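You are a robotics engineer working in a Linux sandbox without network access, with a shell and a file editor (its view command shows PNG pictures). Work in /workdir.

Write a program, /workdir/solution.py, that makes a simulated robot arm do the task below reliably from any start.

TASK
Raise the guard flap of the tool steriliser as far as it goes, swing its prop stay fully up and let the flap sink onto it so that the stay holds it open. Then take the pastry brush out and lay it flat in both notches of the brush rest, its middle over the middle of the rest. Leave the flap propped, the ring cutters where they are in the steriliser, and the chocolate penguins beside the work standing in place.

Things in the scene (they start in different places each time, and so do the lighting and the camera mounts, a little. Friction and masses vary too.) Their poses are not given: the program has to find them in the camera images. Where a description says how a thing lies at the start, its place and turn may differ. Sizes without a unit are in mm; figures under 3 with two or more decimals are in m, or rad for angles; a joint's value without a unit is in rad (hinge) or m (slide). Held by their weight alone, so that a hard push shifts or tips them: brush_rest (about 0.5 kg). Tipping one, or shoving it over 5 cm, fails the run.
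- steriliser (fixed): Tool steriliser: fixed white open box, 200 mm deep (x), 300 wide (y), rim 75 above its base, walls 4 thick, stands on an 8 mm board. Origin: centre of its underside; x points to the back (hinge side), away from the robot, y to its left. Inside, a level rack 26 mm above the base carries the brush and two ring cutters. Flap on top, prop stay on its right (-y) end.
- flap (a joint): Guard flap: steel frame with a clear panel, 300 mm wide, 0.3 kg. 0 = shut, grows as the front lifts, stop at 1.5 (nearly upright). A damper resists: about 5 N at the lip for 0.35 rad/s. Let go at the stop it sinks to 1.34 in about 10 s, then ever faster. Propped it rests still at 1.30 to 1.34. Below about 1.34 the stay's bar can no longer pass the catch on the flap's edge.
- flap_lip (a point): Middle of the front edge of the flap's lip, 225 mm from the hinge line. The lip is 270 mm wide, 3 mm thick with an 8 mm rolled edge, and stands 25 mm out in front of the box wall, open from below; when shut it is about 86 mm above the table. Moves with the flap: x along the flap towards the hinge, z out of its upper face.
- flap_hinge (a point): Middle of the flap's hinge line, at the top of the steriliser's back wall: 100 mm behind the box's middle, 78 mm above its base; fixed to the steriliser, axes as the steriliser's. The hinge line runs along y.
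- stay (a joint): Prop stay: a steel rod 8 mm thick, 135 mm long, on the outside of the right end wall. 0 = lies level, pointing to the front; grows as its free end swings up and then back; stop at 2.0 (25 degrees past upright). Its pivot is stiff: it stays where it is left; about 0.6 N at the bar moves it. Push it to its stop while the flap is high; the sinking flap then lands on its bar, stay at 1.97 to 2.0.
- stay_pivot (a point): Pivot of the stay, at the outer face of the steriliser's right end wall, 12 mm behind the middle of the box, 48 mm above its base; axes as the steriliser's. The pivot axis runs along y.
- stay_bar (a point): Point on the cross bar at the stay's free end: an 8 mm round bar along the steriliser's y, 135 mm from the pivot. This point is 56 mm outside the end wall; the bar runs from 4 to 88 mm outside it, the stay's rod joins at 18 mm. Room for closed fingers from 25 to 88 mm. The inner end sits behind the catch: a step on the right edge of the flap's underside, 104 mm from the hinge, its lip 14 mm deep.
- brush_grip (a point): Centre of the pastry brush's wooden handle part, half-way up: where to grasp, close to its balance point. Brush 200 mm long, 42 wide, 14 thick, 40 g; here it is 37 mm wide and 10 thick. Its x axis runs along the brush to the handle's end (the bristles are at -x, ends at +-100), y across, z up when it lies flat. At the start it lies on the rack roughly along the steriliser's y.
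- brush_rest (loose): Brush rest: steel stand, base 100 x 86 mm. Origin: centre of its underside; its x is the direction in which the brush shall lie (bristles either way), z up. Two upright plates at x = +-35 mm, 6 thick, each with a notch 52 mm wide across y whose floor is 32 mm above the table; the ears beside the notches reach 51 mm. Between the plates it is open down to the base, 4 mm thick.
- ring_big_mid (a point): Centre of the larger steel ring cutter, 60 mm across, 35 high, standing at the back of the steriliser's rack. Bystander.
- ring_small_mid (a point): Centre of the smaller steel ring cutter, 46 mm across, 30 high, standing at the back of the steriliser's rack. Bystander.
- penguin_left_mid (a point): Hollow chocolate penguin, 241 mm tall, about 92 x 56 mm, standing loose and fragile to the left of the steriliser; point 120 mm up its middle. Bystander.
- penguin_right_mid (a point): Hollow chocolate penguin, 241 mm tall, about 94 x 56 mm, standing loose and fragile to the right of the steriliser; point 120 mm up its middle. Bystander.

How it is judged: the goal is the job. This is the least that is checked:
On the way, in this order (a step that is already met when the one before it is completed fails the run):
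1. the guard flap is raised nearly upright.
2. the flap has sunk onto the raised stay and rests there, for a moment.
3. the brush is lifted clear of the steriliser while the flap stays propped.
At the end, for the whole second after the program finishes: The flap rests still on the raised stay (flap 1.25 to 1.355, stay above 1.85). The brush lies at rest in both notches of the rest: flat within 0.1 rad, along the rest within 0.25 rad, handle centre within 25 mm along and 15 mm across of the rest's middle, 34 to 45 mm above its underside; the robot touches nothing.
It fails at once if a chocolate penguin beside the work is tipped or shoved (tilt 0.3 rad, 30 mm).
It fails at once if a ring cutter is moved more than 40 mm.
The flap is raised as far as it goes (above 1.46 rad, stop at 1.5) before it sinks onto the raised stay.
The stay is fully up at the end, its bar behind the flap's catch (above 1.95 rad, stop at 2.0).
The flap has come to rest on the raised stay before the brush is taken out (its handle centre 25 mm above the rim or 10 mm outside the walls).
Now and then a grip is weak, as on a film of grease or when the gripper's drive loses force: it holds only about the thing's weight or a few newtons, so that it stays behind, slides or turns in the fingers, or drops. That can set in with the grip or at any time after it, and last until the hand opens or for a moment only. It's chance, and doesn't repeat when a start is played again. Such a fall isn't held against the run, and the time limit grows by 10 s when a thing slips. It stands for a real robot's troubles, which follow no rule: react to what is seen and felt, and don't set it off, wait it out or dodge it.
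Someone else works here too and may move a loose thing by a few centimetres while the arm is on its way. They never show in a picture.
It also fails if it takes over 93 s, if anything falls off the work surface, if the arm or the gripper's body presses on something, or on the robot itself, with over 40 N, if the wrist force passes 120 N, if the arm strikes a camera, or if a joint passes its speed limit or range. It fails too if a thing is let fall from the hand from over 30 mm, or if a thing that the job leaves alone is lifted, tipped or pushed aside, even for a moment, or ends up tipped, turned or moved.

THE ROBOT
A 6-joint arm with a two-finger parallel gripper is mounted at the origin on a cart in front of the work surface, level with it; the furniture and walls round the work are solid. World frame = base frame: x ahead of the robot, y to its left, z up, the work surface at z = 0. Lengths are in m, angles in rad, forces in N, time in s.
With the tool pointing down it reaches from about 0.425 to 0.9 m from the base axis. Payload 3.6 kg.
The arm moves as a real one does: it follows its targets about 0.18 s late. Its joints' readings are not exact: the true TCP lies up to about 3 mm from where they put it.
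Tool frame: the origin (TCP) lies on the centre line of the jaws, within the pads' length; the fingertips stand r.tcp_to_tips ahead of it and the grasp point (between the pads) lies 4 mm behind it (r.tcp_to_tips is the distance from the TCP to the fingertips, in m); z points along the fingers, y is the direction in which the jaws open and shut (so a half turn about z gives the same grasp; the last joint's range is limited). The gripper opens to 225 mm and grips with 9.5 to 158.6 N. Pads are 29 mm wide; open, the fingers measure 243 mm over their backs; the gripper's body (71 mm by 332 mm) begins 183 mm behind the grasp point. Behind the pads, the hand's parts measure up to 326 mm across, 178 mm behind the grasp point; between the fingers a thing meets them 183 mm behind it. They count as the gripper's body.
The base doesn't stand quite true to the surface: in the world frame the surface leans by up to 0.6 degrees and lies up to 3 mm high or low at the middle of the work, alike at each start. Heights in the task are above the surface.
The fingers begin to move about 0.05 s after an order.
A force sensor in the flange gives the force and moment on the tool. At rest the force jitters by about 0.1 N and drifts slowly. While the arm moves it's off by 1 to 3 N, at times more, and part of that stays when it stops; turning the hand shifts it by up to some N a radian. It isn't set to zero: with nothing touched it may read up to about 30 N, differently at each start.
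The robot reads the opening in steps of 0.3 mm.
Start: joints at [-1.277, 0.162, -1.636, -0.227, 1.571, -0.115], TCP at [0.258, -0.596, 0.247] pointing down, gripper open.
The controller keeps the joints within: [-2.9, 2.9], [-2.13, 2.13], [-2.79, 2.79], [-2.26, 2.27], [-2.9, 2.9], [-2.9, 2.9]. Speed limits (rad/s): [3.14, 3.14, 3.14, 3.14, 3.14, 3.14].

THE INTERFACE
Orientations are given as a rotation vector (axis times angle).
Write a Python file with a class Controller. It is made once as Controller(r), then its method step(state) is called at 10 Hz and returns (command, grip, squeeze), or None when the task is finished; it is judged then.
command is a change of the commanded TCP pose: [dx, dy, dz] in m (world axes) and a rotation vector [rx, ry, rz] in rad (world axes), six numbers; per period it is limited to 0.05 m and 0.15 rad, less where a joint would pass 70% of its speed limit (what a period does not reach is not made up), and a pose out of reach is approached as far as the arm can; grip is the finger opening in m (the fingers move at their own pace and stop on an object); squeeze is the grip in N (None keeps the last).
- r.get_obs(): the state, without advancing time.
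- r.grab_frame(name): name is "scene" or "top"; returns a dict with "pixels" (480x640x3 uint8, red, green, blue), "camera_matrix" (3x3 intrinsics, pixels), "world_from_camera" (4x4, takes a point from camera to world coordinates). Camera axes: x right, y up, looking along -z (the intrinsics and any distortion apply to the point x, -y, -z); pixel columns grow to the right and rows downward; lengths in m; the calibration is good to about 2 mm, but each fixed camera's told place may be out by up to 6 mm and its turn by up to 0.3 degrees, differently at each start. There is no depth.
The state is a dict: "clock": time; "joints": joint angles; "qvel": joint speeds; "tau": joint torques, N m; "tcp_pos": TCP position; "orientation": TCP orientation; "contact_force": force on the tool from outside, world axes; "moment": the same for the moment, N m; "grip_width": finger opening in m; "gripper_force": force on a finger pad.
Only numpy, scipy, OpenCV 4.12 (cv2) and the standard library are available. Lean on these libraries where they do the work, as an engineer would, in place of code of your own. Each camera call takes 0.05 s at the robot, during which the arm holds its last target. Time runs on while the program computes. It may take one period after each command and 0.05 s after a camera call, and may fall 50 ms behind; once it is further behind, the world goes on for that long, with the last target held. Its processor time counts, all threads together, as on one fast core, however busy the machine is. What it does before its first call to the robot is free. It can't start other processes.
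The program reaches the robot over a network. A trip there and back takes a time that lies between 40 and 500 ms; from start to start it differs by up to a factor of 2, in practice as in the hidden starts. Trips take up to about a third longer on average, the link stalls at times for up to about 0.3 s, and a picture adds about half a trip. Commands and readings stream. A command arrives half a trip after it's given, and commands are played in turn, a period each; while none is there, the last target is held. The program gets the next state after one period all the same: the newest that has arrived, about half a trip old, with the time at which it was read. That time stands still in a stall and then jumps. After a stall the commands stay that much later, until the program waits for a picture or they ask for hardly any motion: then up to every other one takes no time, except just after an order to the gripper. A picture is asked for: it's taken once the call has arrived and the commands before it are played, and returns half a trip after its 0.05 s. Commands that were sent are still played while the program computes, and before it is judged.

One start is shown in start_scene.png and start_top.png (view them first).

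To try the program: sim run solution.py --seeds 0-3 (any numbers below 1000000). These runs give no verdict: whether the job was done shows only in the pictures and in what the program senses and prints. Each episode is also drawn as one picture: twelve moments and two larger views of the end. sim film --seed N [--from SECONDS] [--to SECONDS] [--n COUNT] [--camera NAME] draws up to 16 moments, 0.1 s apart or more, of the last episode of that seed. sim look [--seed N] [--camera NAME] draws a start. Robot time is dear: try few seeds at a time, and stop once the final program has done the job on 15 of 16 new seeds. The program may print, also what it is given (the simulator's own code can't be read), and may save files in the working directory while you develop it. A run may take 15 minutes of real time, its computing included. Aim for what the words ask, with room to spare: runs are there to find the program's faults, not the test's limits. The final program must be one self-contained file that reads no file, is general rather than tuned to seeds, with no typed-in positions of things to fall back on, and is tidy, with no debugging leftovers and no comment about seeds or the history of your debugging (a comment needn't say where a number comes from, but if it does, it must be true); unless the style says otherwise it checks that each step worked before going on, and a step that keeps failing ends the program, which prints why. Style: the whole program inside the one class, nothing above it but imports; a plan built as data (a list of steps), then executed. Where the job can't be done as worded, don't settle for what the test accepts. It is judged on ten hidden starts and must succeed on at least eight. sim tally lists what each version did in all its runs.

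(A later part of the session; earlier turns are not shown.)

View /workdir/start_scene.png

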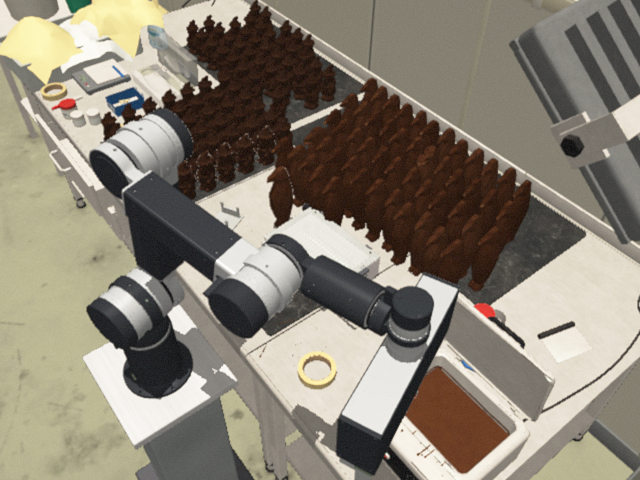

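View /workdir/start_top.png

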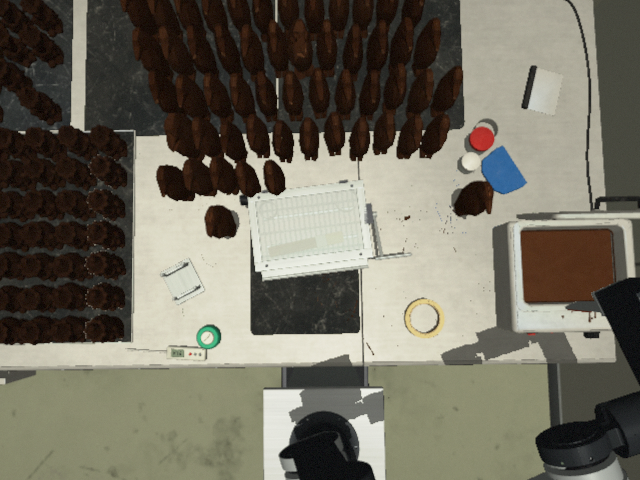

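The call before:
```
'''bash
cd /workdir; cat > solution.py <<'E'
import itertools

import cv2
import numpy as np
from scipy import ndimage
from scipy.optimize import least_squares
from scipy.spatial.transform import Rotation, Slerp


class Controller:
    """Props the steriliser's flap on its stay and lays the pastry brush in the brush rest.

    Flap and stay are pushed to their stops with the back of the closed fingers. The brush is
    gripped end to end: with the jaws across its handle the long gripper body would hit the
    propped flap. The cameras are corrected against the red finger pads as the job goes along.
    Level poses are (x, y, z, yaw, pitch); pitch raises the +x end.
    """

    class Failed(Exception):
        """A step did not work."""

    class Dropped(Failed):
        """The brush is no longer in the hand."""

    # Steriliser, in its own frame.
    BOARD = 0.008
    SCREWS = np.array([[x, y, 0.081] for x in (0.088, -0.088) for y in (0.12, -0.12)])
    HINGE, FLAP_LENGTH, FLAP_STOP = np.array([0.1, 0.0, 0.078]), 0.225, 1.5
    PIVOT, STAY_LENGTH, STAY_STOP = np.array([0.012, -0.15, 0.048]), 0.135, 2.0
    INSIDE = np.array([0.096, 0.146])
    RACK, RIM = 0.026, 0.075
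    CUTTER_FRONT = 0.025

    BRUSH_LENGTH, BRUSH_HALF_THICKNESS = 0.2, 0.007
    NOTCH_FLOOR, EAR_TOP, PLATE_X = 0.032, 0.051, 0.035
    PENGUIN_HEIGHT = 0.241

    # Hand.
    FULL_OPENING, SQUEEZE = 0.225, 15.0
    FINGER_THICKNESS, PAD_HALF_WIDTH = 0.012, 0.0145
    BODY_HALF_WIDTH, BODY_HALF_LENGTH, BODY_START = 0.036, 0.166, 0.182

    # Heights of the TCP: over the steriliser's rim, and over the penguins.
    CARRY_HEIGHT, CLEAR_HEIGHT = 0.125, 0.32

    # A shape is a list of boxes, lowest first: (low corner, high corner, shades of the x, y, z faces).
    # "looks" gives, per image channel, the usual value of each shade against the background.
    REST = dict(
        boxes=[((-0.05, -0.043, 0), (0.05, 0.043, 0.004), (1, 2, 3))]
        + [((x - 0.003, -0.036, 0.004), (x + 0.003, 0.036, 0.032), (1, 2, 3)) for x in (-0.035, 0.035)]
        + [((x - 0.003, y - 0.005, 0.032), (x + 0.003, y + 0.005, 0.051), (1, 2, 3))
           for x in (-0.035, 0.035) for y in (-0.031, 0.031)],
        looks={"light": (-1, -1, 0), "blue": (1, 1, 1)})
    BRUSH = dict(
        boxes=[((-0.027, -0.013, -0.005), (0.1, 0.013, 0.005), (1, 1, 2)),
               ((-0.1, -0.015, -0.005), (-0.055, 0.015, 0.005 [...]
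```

View /tmp/a.png

View /tmp/b.png

```text
view 0 0.08
choc None 0.08
screw None 0.07
[ 0.5804 -0.0432  0.008  -0.1415]
   fit (array([-0.    , -0.0002,  0.    ,  0.    ,  0.    ]), 0.8556583231496002)
cal True 0.09
[array([-0.0028,  0.0319])] [array([-0.0709,  0.9801])]
   fit (array([-0.0001, -0.0007,  0.    ,  0.    ,  0.    ]), 0.8398888452881605)
cal True 0.08
[array([-0.5022, -0.325 ]), array([0.478 , 0.3737])] [array([-0.0709,  0.9801]), array([2.5728, 2.9343])]
   fit (array([0.0004, 0.0005, 0.    , 0.    , 0.    ]), 0.8638641097907165)
cal True 0.08
[array([0.0293, 0.0972])] [array([0.9759, 3.124 ])]
   fit (array([-0.0002,  0.0006,  0.    ,  0.    ,  0.    ]), 0.8769054521700772)
cal True 0.05
[array([0.3496, 0.0833]), array([-0.3416,  0.0117])] [array([0.9759, 3.124 ]), array([0.0623, 2.9838])]
[ 0.5755 -0.0445  0.008  -0.1395]
flap 0.0 0.03
flap 0.0 0.02
flap 1.3960000000000001 0.02
flap 1.332 0.02
flap 1.322 0.02
flap 0.76 0.02
   fit (array([-0.0008, -0.0003, -0.0021,  0.0154,  0.0101]), 0.7882355855923981)
brush None 1.78
[ 0.5407 -0.0186  0.0329  1.5739  0.0101] [-0.038   0.0208  0.0249]
   fit (array([-0.0023, -0.    ,  0.    ,  0.037 ,  0.    ]), 0.6809685413094488)
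track [ 0.5384 -0.0187  0.0329  1.6108  0.0101] 0.43
   fit (array([ 0.002 , -0.0057,  0.    ,  0.0299,  0.    ]), 0.14499662974694338)
   fit (array([-0.0001, -0.0015,  0.    ,  0.0255,  0.    ]), 0.6923954996896958)
track [ 0.538  -0.0186  0.0329  1.5993  0.    ] 0.98
   fit (array([-0.0002,  0.0018, -0.0055, -0.0189,  0.    ]), 0.6699387809615682)
rest [ 0.487   0.3662 -0.0055  0.3103  0.    ] 1.11
   fit (array([-0.0004,  0.0017, -0.0029, -0.0167,  0.    ]), 0.4042186259008796)
rest [ 0.4868  0.3661 -0.0029  0.3125  0.    ] 1.0
   fit (array([-0.0003,  0.0011, -0.0028, -0.014 ,  0.    ]), 0.7001489587378272)
rest [ 0.4869  0.3655 -0.0028  0.3152  0.    ] 0.67
(array([ 0.5407, -0.0218,  0.0338]), Rotation.from_matrix(array([[ 1.    ,  0.0031, -0.    ],
                            [ 0.0031, -0.9999,  0.0101],
                            [-0.    , -0.0101, -0.9999]])), np.float64(0.21866096413487046), np.float64(0.006160964134870467))
0 [ 0.5755 -0.0445 -0.1395] 4; 1 [0.5948 0.0489 0.1474] 4; 2 [ 0.575  -0.0264 -0.0805] 4; 3 [ 0.5653 -0.0388  0.0408] 4; 4 [ 0.5513 -0.017  -0.0768] 4; 5 [ 0.7282 -0.2203 -0.2656] 3; 6 [ 0.5887 -0.0183 -0.0515] 3; 7 [ 0.5669 -0.016  -0.0605] 4; 8 [0.5618 0.0481 0.1117] 4; 
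Traceback (most recent call last):
  File "/workdir/dev/t2.py", line 35, in <module>
    im=cv2.imread(f'data/top{s}.png');v=c.make_view('top',dict(fr[0]['top'],pixels=im[...,::-1]),fr[0]['st']);c.find_screws(v);c.place_box();print(s,c.box[[0,1,3]],c.screw_seen.sum(),end='; ')
                                                                                                              ~~~~~~~~~~~~~^^^
  File "/workdir/solution.py", line 655, in find_screws
    raise self.Failed("the screws of the flap are not to be seen")
solution.Controller.Failed: the screws of the flap are not to be seen
```

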